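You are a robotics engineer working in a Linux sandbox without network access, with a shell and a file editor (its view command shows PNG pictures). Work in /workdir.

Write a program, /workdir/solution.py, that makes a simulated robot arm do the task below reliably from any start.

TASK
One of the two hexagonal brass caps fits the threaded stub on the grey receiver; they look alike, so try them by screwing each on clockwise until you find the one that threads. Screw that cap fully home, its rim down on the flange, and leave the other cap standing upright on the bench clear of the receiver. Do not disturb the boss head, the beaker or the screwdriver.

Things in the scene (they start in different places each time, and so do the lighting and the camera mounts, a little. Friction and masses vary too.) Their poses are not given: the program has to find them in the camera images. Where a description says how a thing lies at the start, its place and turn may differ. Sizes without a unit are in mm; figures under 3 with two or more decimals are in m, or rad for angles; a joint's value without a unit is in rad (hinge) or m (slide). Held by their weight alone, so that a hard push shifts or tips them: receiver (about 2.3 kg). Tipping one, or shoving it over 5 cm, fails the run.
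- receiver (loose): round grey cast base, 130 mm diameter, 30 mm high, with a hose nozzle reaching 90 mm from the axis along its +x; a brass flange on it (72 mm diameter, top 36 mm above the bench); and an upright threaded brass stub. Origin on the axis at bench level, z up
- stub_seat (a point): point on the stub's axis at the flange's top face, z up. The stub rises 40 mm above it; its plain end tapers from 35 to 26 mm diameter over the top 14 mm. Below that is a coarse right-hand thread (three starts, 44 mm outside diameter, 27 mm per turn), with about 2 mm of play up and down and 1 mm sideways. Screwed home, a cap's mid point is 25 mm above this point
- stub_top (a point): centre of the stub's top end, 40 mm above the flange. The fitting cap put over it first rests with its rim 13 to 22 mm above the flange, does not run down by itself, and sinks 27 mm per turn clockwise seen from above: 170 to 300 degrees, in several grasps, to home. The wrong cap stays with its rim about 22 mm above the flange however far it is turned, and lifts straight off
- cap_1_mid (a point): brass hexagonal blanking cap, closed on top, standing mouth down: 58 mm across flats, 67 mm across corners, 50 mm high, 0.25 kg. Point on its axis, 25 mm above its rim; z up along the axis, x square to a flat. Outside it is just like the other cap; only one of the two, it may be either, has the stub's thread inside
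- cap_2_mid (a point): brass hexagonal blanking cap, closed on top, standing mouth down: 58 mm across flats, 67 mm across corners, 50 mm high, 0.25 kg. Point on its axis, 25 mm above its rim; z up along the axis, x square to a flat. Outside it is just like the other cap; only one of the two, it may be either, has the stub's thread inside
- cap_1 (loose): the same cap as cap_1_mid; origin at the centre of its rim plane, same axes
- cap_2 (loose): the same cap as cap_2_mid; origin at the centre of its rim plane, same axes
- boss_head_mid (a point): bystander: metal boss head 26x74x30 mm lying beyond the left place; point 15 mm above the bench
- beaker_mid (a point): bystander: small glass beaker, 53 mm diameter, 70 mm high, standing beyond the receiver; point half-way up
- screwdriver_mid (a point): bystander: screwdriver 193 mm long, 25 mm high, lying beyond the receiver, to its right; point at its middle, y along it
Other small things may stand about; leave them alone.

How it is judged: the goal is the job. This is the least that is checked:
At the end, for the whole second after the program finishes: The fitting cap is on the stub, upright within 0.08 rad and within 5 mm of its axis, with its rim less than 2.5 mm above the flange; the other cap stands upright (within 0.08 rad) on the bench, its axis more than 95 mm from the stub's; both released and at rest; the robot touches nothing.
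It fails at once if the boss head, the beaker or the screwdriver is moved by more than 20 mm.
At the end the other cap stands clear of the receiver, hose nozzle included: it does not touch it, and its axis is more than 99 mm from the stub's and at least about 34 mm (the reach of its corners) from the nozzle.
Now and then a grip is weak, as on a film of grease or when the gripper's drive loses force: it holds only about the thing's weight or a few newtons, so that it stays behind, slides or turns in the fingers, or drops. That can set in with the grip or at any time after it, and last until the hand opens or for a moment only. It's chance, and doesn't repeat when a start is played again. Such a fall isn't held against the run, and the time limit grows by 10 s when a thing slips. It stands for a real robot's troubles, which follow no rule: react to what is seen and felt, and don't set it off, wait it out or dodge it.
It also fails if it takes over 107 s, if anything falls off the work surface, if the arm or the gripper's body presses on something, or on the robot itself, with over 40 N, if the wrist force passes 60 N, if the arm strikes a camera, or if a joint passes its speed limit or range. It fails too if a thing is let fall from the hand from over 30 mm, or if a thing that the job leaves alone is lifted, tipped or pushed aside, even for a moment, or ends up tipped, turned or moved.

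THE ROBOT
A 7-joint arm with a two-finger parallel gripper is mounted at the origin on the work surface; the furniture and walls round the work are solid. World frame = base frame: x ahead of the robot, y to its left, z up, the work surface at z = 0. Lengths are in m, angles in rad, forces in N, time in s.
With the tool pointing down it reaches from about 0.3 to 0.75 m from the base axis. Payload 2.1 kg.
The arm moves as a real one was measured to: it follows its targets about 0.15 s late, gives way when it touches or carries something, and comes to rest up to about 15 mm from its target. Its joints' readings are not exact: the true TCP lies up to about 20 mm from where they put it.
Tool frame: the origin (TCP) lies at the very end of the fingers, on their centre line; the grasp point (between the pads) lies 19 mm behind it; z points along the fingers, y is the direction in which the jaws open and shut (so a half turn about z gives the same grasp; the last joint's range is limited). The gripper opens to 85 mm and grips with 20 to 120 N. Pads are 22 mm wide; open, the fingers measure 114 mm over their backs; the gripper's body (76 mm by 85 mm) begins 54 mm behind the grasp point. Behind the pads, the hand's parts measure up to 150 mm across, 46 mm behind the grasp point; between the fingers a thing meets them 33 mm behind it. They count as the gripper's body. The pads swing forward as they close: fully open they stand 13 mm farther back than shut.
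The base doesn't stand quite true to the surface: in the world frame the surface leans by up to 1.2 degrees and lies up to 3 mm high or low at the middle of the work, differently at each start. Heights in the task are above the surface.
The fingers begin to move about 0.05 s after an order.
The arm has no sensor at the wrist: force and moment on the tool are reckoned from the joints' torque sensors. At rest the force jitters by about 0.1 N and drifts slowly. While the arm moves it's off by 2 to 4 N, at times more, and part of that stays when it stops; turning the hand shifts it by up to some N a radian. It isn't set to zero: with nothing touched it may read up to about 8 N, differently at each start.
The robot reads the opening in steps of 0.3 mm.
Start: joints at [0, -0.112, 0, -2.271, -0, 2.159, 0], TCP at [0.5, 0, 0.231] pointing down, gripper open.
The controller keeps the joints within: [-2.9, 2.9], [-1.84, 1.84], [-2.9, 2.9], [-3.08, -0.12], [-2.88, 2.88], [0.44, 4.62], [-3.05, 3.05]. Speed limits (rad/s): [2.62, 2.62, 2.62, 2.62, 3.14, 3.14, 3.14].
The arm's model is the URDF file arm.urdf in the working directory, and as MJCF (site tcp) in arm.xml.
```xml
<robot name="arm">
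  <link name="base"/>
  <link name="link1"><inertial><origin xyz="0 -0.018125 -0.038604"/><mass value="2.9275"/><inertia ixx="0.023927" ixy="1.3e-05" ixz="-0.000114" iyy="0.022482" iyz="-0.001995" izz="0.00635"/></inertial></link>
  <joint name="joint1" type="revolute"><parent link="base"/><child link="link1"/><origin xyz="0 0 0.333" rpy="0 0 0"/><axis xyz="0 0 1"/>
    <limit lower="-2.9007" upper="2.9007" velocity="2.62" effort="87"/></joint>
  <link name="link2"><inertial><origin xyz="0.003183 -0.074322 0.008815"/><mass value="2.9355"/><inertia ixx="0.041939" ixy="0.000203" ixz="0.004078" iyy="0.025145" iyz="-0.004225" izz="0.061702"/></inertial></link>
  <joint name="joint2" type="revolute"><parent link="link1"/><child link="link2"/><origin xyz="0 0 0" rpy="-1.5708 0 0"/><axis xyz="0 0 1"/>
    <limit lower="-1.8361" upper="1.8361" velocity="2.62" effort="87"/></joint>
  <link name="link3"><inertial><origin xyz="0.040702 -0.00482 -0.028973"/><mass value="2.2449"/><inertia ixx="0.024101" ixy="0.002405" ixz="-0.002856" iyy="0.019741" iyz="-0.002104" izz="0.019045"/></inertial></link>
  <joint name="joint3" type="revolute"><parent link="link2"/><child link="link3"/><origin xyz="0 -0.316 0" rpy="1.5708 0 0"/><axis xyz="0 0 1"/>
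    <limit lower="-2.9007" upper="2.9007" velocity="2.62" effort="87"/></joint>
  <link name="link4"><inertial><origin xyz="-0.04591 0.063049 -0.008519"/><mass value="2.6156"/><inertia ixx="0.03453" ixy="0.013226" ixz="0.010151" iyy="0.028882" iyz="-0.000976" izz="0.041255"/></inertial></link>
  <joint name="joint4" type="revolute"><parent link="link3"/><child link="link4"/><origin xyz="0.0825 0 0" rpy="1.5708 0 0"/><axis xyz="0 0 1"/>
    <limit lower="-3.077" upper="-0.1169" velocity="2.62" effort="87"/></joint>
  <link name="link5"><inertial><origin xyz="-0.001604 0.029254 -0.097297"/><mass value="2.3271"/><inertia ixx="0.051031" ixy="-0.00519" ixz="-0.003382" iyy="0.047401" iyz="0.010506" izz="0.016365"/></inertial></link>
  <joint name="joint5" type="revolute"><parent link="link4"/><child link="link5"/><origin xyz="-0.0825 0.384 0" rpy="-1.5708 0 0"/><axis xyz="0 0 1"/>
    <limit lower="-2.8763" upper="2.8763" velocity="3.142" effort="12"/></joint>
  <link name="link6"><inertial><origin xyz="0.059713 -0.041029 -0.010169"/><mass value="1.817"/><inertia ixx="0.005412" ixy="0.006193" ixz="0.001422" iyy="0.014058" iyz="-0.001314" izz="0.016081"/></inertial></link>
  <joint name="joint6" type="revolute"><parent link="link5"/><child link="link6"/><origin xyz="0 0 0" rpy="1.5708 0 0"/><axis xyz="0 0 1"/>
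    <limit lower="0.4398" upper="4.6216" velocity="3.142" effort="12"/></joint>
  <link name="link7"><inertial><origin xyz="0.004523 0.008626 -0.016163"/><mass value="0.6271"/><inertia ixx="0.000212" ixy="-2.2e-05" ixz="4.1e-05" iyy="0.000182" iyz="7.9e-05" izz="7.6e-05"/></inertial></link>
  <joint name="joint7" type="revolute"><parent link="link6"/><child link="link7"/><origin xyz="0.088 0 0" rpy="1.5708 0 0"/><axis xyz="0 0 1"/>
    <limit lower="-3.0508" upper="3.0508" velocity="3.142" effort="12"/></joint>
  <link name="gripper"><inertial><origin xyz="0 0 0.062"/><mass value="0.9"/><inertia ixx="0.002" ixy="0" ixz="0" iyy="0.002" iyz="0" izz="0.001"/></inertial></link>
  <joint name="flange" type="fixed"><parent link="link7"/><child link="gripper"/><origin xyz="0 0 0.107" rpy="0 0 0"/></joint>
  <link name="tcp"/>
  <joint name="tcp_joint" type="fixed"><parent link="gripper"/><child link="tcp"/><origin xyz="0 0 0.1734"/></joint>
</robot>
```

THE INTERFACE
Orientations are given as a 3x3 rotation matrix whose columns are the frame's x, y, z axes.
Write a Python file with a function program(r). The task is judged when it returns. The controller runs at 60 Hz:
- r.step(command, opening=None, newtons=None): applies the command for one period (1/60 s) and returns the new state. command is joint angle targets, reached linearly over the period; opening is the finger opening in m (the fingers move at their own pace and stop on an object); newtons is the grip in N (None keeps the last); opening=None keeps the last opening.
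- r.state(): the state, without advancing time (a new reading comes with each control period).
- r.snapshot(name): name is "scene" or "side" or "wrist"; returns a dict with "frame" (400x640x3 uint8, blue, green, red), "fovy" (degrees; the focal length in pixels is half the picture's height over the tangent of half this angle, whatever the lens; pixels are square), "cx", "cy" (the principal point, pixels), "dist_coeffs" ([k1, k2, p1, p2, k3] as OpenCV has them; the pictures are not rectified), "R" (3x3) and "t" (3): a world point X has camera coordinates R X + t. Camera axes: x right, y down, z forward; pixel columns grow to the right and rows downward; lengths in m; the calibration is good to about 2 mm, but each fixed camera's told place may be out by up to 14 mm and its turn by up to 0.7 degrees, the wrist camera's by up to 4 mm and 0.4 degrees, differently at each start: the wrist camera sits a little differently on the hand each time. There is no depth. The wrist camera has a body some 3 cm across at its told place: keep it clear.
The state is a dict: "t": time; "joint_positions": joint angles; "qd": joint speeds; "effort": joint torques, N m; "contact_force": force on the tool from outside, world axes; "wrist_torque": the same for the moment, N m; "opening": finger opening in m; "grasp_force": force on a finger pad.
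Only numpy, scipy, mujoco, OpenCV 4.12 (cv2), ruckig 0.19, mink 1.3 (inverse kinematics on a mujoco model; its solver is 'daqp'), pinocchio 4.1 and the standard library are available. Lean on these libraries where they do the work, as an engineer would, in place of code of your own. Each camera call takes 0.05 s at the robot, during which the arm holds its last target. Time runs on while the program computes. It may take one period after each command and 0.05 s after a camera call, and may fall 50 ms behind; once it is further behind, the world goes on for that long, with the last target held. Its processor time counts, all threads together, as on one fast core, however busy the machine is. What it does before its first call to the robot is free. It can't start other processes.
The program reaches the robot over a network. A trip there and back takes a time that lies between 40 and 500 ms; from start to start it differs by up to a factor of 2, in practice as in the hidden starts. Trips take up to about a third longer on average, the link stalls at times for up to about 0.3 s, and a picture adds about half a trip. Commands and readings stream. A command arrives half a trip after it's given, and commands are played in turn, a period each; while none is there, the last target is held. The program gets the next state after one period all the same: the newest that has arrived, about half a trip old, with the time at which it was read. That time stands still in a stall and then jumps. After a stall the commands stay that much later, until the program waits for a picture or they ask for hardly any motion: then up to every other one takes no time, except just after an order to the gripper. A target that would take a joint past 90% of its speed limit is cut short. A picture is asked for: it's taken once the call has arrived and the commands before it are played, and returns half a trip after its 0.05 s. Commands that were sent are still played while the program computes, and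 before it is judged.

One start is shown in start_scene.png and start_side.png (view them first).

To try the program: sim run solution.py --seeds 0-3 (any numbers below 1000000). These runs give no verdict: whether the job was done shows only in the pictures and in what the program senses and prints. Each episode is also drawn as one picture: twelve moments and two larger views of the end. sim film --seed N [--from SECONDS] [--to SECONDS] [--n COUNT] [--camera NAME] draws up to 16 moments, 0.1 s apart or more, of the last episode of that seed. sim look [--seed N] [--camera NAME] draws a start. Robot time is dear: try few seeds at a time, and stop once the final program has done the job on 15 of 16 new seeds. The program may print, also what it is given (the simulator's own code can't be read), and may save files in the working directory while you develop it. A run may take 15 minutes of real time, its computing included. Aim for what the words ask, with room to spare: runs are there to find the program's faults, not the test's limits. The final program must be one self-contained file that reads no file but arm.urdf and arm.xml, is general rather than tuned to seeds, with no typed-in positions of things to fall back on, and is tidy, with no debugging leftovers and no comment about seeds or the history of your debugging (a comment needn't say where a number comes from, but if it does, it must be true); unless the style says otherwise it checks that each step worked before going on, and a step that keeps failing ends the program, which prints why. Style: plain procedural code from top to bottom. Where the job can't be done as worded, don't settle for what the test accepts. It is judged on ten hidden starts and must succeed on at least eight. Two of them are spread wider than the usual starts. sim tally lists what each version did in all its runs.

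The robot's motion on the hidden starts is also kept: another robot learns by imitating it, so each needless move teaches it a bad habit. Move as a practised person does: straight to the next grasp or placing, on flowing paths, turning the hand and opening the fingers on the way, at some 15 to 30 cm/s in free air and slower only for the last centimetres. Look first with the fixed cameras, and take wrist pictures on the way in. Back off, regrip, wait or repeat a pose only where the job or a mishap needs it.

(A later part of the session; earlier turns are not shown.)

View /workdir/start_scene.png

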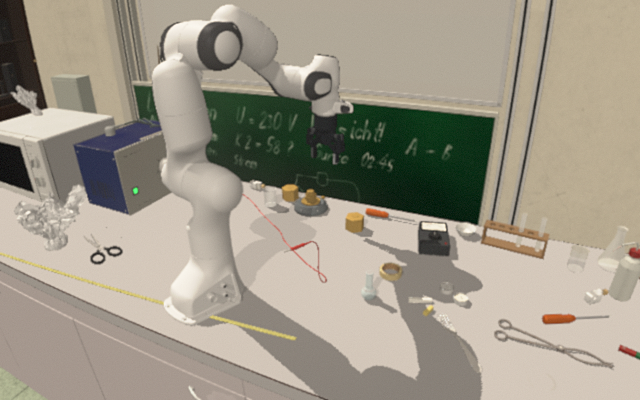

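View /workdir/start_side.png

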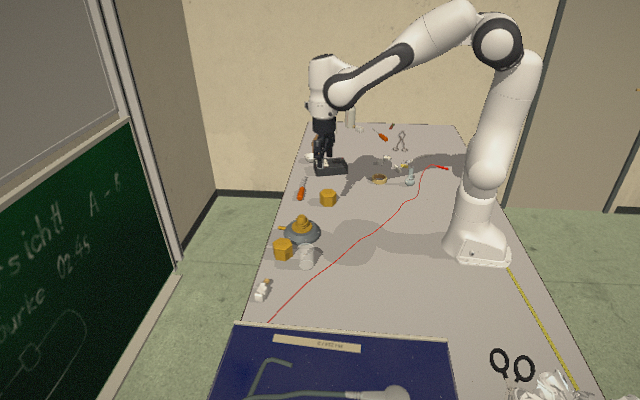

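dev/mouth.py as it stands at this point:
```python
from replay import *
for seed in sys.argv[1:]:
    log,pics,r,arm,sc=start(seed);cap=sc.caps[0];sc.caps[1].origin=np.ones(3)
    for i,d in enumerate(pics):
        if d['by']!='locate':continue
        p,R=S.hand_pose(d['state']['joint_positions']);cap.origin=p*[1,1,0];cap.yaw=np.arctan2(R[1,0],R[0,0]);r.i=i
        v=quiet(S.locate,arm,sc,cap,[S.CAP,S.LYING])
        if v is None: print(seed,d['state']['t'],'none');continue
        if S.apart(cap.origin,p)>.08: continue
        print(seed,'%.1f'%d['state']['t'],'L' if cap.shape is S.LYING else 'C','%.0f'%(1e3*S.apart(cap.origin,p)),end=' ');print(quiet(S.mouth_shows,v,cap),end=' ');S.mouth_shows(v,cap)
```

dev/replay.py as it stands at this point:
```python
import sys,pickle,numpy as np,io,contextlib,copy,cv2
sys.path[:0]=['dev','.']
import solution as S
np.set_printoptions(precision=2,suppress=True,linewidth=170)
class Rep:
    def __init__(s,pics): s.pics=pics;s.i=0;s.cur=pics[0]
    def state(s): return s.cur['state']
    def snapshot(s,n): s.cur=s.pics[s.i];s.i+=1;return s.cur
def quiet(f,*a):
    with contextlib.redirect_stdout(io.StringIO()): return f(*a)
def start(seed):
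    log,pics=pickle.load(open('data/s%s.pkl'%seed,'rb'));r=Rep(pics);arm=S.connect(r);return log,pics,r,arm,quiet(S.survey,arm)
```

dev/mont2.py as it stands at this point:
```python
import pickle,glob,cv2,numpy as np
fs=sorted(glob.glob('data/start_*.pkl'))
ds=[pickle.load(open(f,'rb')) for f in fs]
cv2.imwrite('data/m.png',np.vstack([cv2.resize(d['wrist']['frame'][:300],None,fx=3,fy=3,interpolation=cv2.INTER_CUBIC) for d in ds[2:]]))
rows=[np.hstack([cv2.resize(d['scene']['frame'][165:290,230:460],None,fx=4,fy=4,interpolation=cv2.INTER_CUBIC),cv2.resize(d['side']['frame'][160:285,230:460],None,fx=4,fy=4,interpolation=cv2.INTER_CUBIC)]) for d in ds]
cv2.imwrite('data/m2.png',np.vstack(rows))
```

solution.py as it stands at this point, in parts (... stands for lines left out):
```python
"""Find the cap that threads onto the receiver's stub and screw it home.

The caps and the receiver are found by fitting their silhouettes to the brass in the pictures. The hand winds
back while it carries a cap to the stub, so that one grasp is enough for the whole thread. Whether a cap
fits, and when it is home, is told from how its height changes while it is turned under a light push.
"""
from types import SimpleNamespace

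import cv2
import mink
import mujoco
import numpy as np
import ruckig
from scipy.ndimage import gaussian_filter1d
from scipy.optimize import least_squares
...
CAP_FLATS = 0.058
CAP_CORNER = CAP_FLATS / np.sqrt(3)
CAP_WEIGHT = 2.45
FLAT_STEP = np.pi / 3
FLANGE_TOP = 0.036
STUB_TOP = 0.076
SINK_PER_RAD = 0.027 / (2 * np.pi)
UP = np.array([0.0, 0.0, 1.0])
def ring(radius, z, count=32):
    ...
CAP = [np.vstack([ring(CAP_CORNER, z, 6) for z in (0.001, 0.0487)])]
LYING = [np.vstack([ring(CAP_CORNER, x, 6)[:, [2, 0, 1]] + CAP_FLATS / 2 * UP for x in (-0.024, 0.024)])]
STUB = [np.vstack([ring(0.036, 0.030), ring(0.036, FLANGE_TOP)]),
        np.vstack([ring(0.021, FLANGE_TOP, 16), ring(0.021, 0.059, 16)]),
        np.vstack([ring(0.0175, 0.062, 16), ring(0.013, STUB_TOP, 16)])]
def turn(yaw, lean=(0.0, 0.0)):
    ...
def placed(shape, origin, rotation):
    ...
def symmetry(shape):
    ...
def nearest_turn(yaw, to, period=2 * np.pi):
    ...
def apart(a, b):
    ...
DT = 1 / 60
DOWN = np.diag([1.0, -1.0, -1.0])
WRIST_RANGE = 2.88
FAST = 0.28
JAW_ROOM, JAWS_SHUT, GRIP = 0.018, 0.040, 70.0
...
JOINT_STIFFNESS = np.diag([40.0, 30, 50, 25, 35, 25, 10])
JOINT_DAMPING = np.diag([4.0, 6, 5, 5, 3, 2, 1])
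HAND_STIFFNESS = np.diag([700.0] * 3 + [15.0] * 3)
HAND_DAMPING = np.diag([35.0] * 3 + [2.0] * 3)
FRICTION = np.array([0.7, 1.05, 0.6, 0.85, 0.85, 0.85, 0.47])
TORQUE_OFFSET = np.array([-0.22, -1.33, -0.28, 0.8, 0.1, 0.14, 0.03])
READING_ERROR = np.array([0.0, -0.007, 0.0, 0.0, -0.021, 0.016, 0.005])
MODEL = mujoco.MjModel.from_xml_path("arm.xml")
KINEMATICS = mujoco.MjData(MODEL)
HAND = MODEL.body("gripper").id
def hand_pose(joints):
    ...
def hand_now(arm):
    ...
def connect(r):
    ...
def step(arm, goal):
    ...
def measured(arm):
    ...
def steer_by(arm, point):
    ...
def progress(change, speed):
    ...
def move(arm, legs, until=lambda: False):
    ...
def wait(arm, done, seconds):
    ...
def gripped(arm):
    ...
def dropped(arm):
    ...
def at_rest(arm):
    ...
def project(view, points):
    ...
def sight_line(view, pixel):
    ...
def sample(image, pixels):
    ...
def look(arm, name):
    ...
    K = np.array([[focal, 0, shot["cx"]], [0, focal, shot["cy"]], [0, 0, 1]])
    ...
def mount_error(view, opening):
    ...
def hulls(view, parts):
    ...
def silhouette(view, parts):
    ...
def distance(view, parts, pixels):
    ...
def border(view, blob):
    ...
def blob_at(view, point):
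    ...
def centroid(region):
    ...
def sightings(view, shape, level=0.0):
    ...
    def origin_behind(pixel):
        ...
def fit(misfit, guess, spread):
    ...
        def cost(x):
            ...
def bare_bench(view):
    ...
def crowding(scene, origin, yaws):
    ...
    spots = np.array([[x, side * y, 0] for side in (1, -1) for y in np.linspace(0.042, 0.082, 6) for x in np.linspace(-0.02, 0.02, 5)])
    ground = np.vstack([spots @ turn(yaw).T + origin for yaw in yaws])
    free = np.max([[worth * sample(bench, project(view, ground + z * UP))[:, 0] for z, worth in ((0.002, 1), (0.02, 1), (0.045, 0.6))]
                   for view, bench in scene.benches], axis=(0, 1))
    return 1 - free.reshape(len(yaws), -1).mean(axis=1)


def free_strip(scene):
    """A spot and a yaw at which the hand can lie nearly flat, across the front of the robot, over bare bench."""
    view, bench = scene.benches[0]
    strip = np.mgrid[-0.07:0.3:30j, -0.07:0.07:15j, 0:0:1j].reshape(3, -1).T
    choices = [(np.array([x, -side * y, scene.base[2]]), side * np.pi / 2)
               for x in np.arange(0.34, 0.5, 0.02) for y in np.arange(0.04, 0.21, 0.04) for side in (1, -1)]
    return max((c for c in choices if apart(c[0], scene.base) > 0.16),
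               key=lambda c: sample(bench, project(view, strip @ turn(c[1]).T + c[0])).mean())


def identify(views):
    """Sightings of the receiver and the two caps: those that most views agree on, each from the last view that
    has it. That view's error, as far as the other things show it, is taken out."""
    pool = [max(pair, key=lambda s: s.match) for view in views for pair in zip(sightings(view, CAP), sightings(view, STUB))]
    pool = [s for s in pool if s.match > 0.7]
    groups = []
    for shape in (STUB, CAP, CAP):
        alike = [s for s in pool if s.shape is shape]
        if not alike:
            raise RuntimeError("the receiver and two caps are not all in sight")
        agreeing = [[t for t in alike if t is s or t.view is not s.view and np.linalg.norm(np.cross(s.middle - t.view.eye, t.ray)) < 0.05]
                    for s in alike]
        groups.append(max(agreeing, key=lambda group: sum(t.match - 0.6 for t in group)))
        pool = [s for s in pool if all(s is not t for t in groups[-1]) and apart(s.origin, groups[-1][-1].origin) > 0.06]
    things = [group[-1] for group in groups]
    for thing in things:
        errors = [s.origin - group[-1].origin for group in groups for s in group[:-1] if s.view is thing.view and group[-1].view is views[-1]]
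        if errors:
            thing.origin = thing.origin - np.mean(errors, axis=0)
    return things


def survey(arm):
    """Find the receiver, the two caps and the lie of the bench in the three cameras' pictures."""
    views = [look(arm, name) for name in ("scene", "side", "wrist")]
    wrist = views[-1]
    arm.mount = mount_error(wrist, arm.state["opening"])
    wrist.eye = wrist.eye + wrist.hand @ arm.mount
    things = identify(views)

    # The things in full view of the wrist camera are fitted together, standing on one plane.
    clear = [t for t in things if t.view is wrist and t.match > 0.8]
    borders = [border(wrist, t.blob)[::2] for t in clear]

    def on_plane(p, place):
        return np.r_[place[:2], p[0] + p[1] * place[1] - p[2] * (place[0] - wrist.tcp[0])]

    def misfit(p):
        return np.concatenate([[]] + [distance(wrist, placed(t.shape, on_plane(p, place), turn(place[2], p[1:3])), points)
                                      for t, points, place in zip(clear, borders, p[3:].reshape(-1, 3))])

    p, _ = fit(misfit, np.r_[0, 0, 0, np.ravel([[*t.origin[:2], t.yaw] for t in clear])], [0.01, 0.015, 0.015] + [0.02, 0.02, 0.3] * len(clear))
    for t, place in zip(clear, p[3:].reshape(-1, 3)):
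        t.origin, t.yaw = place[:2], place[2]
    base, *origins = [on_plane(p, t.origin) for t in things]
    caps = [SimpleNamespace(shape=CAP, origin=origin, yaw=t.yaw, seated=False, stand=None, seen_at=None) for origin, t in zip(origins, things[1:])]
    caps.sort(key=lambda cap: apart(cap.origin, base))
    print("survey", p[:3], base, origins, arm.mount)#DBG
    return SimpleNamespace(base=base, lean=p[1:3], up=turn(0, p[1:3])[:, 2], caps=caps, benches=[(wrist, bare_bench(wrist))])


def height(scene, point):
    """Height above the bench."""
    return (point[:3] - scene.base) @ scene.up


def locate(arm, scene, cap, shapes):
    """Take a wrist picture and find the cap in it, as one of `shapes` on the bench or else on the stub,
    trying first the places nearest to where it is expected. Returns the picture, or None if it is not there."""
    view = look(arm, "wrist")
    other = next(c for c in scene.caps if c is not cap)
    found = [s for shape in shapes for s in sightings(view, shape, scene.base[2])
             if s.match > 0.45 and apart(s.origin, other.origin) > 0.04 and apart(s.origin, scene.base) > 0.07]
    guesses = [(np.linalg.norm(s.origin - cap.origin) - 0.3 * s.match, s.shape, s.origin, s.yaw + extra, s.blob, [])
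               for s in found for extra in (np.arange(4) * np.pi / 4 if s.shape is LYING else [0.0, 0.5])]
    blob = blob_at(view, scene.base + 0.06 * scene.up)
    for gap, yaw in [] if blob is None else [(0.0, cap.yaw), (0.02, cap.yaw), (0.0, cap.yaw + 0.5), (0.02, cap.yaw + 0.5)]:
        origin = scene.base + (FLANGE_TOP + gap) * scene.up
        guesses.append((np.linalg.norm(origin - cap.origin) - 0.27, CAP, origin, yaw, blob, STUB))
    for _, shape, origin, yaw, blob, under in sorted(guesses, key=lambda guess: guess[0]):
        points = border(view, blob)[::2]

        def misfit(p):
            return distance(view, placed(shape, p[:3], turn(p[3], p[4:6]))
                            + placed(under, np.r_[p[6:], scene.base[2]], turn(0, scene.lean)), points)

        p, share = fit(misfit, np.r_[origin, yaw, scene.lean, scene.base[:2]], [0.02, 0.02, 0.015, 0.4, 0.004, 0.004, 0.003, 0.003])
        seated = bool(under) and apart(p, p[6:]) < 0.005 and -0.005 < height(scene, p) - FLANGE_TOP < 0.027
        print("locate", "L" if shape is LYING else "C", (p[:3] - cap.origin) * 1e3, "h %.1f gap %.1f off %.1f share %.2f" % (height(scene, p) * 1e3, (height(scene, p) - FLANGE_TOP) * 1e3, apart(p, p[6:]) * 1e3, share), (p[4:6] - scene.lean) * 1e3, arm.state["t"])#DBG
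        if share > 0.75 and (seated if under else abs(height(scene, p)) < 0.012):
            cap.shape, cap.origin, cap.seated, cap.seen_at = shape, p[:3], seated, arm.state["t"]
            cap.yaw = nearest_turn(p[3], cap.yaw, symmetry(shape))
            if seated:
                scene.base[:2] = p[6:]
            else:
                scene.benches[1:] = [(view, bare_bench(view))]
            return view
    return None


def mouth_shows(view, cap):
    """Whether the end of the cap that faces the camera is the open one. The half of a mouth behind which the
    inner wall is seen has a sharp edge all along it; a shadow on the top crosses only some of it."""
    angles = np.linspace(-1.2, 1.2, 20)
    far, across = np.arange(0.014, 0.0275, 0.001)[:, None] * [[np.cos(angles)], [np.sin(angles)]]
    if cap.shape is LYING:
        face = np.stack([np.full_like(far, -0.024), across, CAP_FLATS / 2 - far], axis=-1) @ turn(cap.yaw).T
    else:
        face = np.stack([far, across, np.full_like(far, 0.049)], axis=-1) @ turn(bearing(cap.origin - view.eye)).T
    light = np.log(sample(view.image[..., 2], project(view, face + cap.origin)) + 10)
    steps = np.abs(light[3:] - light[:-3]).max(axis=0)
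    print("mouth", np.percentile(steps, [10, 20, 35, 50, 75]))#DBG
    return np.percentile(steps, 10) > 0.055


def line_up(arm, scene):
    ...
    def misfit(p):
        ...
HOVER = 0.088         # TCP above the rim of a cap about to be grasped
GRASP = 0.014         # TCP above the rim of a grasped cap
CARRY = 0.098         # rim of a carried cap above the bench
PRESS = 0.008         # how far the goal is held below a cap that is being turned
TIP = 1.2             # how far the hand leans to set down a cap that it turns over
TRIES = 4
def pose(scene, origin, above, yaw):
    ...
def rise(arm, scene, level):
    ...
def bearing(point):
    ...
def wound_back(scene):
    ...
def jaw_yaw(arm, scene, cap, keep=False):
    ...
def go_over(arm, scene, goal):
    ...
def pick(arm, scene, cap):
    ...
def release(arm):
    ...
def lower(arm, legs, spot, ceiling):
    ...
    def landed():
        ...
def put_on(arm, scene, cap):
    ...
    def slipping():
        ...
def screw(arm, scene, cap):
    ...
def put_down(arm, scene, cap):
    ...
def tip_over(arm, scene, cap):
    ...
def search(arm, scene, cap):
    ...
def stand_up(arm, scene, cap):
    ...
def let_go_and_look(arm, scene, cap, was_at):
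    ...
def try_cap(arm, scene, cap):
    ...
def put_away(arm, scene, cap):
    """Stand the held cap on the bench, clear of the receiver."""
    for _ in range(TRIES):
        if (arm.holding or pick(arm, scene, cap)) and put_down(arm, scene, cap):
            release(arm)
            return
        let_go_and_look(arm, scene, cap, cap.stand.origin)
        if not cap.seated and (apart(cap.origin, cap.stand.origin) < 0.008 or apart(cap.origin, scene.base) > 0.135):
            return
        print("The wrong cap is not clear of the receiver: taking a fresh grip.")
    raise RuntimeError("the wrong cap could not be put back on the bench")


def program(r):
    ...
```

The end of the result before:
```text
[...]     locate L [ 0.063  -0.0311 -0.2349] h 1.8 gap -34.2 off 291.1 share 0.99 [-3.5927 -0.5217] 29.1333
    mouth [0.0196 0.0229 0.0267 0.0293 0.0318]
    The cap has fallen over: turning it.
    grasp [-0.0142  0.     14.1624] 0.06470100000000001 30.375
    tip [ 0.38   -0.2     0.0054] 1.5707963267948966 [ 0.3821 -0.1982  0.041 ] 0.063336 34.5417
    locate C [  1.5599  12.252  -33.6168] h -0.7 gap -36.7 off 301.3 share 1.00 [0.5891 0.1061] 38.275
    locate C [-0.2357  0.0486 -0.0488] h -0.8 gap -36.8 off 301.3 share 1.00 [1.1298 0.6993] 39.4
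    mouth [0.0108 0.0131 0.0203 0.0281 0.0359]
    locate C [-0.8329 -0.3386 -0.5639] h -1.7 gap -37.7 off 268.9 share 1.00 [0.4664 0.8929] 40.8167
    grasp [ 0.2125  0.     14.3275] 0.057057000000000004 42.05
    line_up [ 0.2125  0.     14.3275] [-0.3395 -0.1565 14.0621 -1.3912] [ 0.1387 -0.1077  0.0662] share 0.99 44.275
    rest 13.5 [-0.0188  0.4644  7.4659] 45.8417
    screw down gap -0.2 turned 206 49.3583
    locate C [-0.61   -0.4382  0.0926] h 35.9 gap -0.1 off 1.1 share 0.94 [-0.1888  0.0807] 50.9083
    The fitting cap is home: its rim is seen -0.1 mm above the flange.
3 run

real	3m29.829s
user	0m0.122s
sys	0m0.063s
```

```bash
cd /workdir; python3 - <<'E'
import pickle,cv2,numpy as np
pics=pickle.load(open('data/s3.pkl','rb'))[1]
ims=[min(pics,key=lambda d:abs(d['state']['t']-t))['frame'] for t in (12.27,14.54,16.73)]
cv2.imwrite('data/m.png',np.vstack([np.hstack(ims),np.hstack([cv2.resize(ims[2][140:300,190:446],None,fx=3.75,fy=3.75,interpolation=cv2.INTER_CUBIC)]*2)]))
for f,t0 in (('s4',3.6),('fall/s10',3.7),('fall/s9',48.3)):
    log=pickle.load(open('data/%s.pkl'%f,'rb'))[0]
    print(f,[(round(l[2]['t'],2),int(l[2]['grasp_force']),round(l[2]['opening']*1e3,1)) for l in log if t0<l[2]['t']<t0+1.3][::4])
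E
```

View /workdir/data/m.png

```text
s4 [(3.61, 0, 73.7), (3.71, 0, 59.5), (3.76, 77, 57.1), (3.83, 78, 57.1), (3.9, 78, 57.1), (3.97, 32, 57.6), (3.97, 32, 57.6), (3.97, 32, 57.6), (3.97, 32, 57.6), (4.22, 7, 57.9), (4.3, 7, 57.9), (4.38, 10, 57.6), (4.44, 10, 57.3), (4.5, 0, 50.5), (4.58, 0, 40.4), (4.63, 0, 40.1), (4.7, 0, 40.1), (4.76, 0, 40.1), (4.84, 0, 40.1)]
fall/s10 [(3.72, 0, 66.9), (3.77, 3, 58.4), (3.86, 77, 57.1), (3.92, 77, 57.1), (3.98, 78, 57.1), (4.06, 20, 57.9), (4.11, 13, 57.9), (4.2, 12, 57.9), (4.27, 10, 57.9), (4.33, 8, 57.9), (4.39, 7, 57.9), (4.46, 11, 57.6), (4.53, 12, 57.6), (4.59, 12, 57.6), (4.67, 13, 57.6), (4.72, 14, 57.6), (4.78, 16, 57.6), (4.8, 16, 57.6), (4.8, 16, 57.6), (4.8, 16, 57.6)]
fall/s9 [(48.33, 0, 69.1), (48.38, 0, 60.9), (48.44, 76, 57.1), (48.49, 76, 57.1), (48.57, 77, 57.1), (48.64, 77, 57.1), (48.71, 9, 57.9), (48.77, 6, 57.9), (48.85, 6, 57.9), (48.91, 5, 57.9), (48.98, 4, 57.9), (49.05, 3, 57.9), (49.1, 5, 57.9), (49.18, 6, 57.6), (49.24, 6, 57.9), (49.32, 8, 57.9), (49.37, 9, 57.9), (49.44, 7, 57.9), (49.49, 6, 57.9), (49.59, 6, 57.9)]
```

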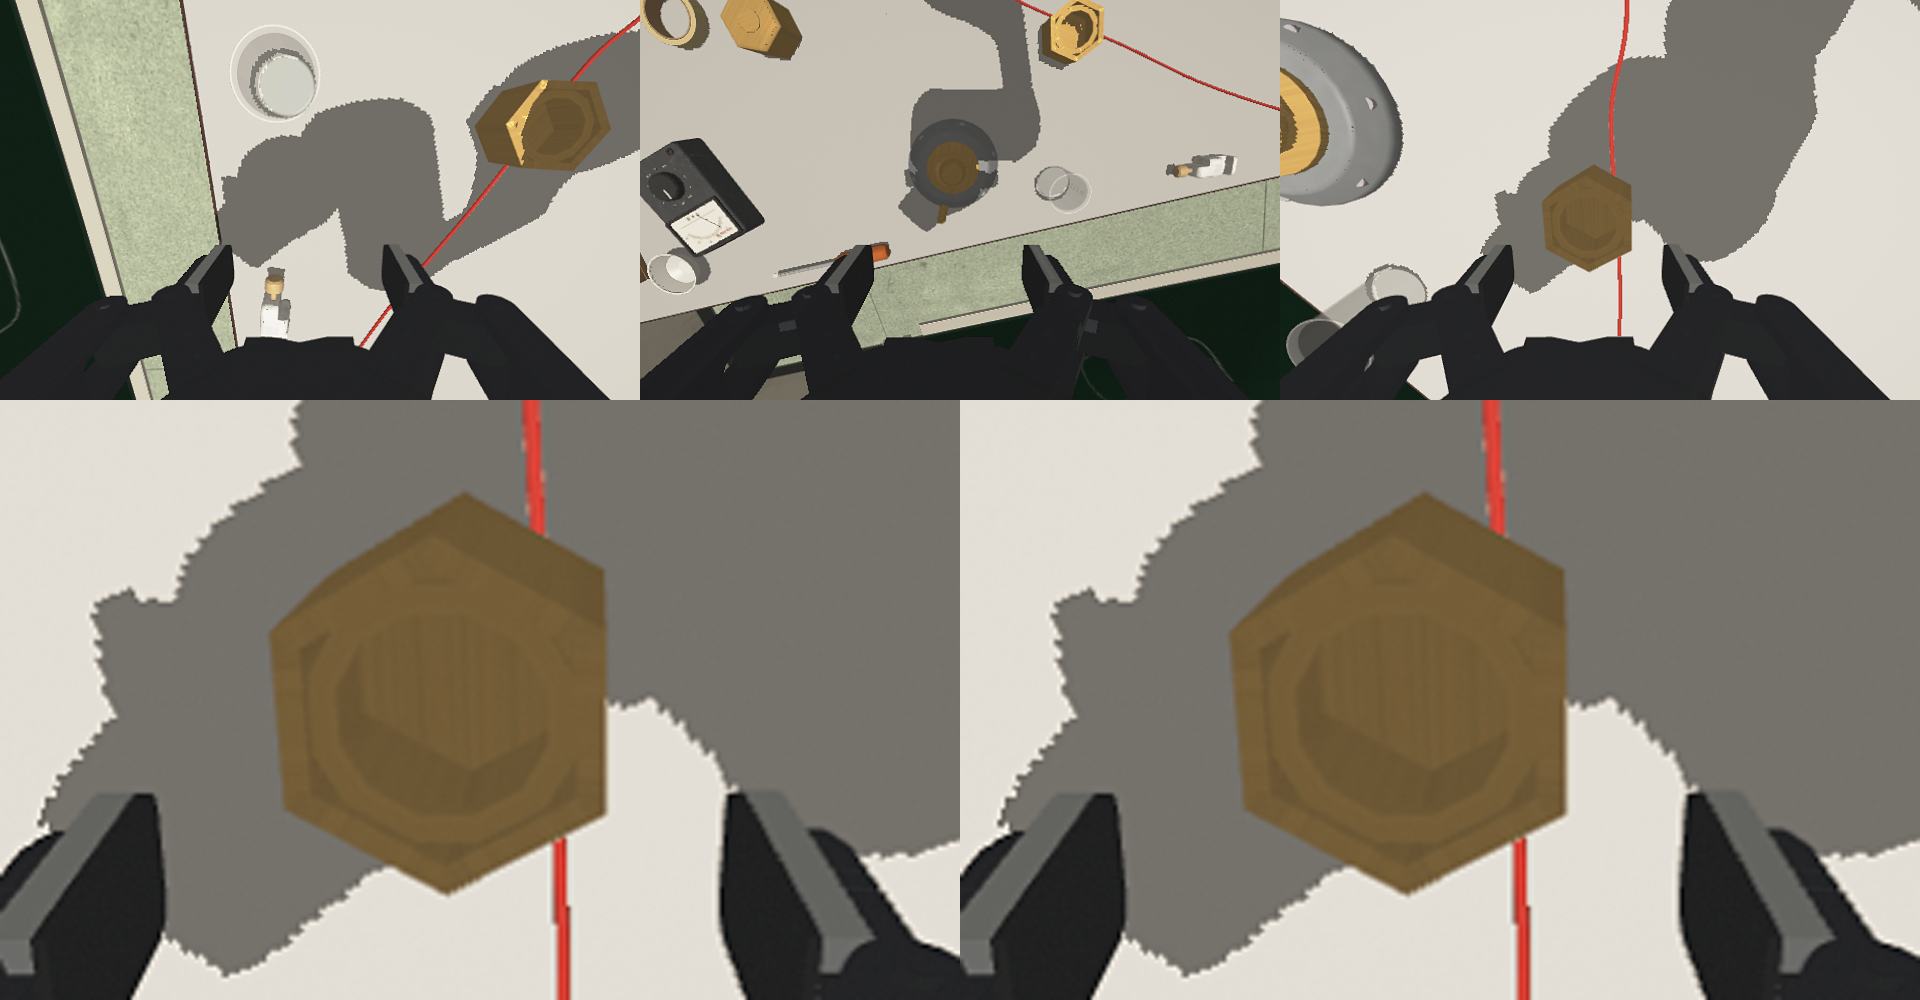

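```bash
cd /workdir; cp data/s3.pkl data/fall/s3.pkl; python3 - <<'E'
s=open('solution.py').read()
def rep(a,b):
    global s
    assert s.count(a)==1,(s.count(a),a)
    s=s.replace(a,b)
def between(a,b,new):
    global s
    i=s.index(a);j=s.index(b,i) if b else len(s);s=s[:i]+new+s[j:]
between('def free_strip','def identify','''def free_strip(scene):
    """A wholly bare spot on the bench, and a yaw at which the hand can lie nearly flat beside it, across the
    front of the robot."""
    view, bench = scene.benches[0]
    under_cap = np.mgrid[-0.05:0.05:50j, -0.05:0.05:50j, 0:0:1j].reshape(3, -1).T
    under_hand = np.mgrid[-0.07:0.3:30j, -0.07:0.07:15j, 0:0:1j].reshape(3, -1).T

    def room(choice):
        spot, yaw = choice
        return (sample(bench, project(view, under_hand @ turn(yaw).T + spot)).mean()
                + 0.2 * sample(bench, project(view, under_cap + spot)).min())

    choices = [(np.array([x, -side * y, scene.base[2]]), side * np.pi / 2)
               for x in np.arange(0.34, 0.5, 0.02) for y in np.arange(0.04, 0.21, 0.04) for side in (1, -1)]
    return max((choice for choice in choices if apart(choice[0], scene.base) > 0.16), key=room)


''')
between('def locate(','def mouth_shows','''def guesses(view, scene, cap, shapes):
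    """Where in a wrist picture the cap may be, likeliest first: as one of `shapes` on the bench, or on the stub.
    Each guess is (shape, origin, yaw, blob, the other brass in that blob)."""
    other = next(c for c in scene.caps if c is not cap)
    ranked = []
    for s in (s for shape in shapes for s in sightings(view, shape, scene.base[2])):
        if s.match > 0.45 and apart(s.origin, other.origin) > 0.04 and apart(s.origin, scene.base) > 0.07:
            ranked += [(np.linalg.norm(s.origin - cap.origin) + 0.3 * (0.9 - s.match), s.shape, s.origin, s.yaw + extra, s.blob, [])
                       for extra in np.arange(0, symmetry(s.shape), np.pi / 4)]
    blob = blob_at(view, scene.base + 0.06 * scene.up)
    if blob is not None:
        for origin in (scene.base + (FLANGE_TOP + gap) * scene.up for gap in (0.0, 0.02)):
            ranked += [(np.linalg.norm(origin - cap.origin), CAP, origin, cap.yaw + extra, blob, STUB) for extra in (0, FLAT_STEP / 2)]
    return [guess[1:] for guess in sorted(ranked, key=lambda guess: guess[0])]


def locate(arm, scene, cap, shapes):
    """Take a wrist picture and measure the cap in it: sitting level if that fits, else leaning a little.
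    Returns the picture, or None if the cap is not found."""
    view = look(arm, "wrist")
    for leaning, (shape, origin, yaw, blob, others) in product((0.004, 0.08), guesses(view, scene, cap, shapes)):
        points = border(view, blob)[::2]

        def misfit(p):
            return distance(view, placed(shape, p[:3], turn(p[3], p[4:6]))
                            + placed(others, np.r_[p[6:], scene.base[2]], turn(0, scene.lean)), points)

        p, share = fit(misfit, np.r_[origin, yaw, scene.lean, scene.base[:2]], [0.02, 0.02, 0.015, 0.4, leaning, leaning, 0.003, 0.003])
        tilt = np.linalg.norm(p[4:6] - scene.lean)
        on_stub = apart(p, p[6:]) < 0.005 and -0.005 < height(scene, p) - FLANGE_TOP < 0.027
        print("locate", "L" if shape is LYING else "C", (p[:3] - cap.origin) * 1e3, "h %.1f gap %.1f off %.1f share %.2f" % (height(scene, p) * 1e3, (height(scene, p) - FLANGE_TOP) * 1e3, apart(p, p[6:]) * 1e3, share), (p[4:6] - scene.lean) * 1e3, arm.state["t"])#DBG
        if share > 0.75 and tilt < 0.25 and (on_stub if others else abs(height(scene, p)) < 0.012):
            cap.shape, cap.seated, cap.tilt, cap.seen_at = shape, on_stub, tilt, arm.state["t"]
            cap.origin = p[:3] + 0.035 * (turn(0, p[4:6])[:, 2] - scene.up)
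            cap.yaw = nearest_turn(p[3], cap.yaw, symmetry(shape))
            if on_stub:
                scene.base[:2] = p[6:]
            else:
                scene.benches[1:] = [(view, bare_bench(view))]
            return view
    return None


''')
rep('from types import','from itertools import product\nfrom types import')
rep('seated=False, stand=None, seen_at=None)','tilt=0.0, seated=False, stand=None, seen_at=None)')
rep('''        if not cap.seated and (apart(cap.origin, cap.stand.origin) < 0.008 or apart(cap.origin, scene.base) > 0.135):
            return
        print("The wrong cap is not clear of the receiver: taking a fresh grip.")''','''        clear = apart(cap.origin, cap.stand.origin) < 0.008 or apart(cap.origin, scene.base) > 0.135
        if clear and cap.tilt < 0.01:
            return
        print("The wrong cap does not stand level and clear of the receiver: taking a fresh grip.")''')
open('solution.py','w').write(s)
E
python3 dev/mouth.py 3 | head -5; python3 - <<'E'
import sys;sys.path.insert(0,'dev')
from replay import *
log,pics,r,arm,sc=start(3);cap=sc.caps[0]
for t in (12.27,16.73):
    r.i=int(np.argmin([abs(d['state']['t']-t) for d in pics]));S.locate(arm,sc,cap,[S.CAP,S.LYING]);print('->',cap.origin,cap.tilt)
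import glob,time
ims=[]
for f in sorted(glob.glob('data/start_*.pkl'))[:12]:
    d=pickle.load(open(f,'rb'));arm=S.connect(Rep([dict(d[n],state=d['state']) for n in ('scene','side','wrist')]));sc=quiet(S.survey,arm)
    t=time.time();sp,yaw=S.free_strip(sc);t=time.time()-t;v,b=sc.benches[0];im=np.uint8(v.image*(.5+.5*b[...,None]))
    for box in (((-.05,-.05),(.05,-.05),(.05,.05),(-.05,.05)),((-.07,-.07),(.3,-.07),(.3,.07),(-.07,.07))):
        cv2.polylines(im,[np.int32(S.project(v,np.c_[box,np.zeros(4)]@S.turn(yaw).T+sp))],True,(255,0,0),1)
    ims.append(im[:280])
print(t);cv2.imwrite('data/m.png',np.vstack([np.hstack(ims[i:i+3]) for i in range(0,12,3)]))
E
```

View /workdir/data/m.png

```text
3 2.8 C 6 False mouth [0.02 0.02 0.02 0.03 0.03]
3 16.7 C 5 True mouth [0.08 0.08 0.09 0.09 0.1 ]
3 17.2 C 5 True mouth [0.08 0.08 0.09 0.09 0.1 ]
3 21.4 C 5 True mouth [0.08 0.08 0.09 0.09 0.1 ]
3 21.8 C 5 True mouth [0.08 0.08 0.09 0.1  0.1 ]
locate C [-155.14 -114.93    2.  ] h 5.5 gap -30.5 off 221.5 share 0.71 [4.48 1.08] 12.2667
locate C [-155.14 -114.93    2.  ] h 5.5 gap -30.5 off 221.5 share 0.71 [4.48 1.08] 12.2667
locate L [-161.97 -116.15  -10.41] h -6.8 gap -42.8 off 225.9 share 0.38 [-0.08 -0.01] 12.2667
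locate L [-161.9  -116.13  -10.43] h -6.8 gap -42.8 off 225.9 share 0.37 [-0.1  -0.01] 12.2667
locate L [-134.06 -112.28   27.17] h 30.2 gap -5.8 off 207.9 share 0.50 [0.47 0.2 ] 12.2667
locate L [-134.13 -112.29   27.16] h 30.2 gap -5.8 off 207.9 share 0.51 [0.46 0.21] 12.2667
locate C [-157.73 -112.66    1.57] h 5.1 gap -30.9 off 224.9 share 1.00 [55.03 88.12] 12.2667
-> [0.38 0.15 0.  ] 0.10389220703756341
locate C [ 1.58  0.57 -0.  ] h 4.9 gap -31.1 off 220.5 share 0.64 [1.03 2.79] 16.7333
locate C [1.56 0.54 0.04] h 4.9 gap -31.1 off 220.5 share 0.65 [1.   2.84] 16.7333
locate L [-2.94  1.49  8.05] h 13.0 gap -23.0 off 224.6 share 0.46 [0.17 1.02] 16.7333
locate L [ 4.28  2.19 -7.84] h -3.0 gap -39.0 off 219.6 share 0.54 [-0.06  0.07] 16.7333
locate L [ 1.65 -3.    7.71] h 12.6 gap -23.4 off 218.1 share 0.37 [-1.21  0.26] 16.7333
locate L [-2.03 -3.6  20.68] h 25.6 gap -10.4 off 220.6 share 0.42 [0.13 0.29] 16.7333
locate C [-2.32  2.03  1.53] h 6.5 gap -29.5 off 224.4 share 1.00 [57.51 82.  ] 16.7333
-> [0.38 0.15 0.  ] 0.10015338800474434
0.02943730354309082
```

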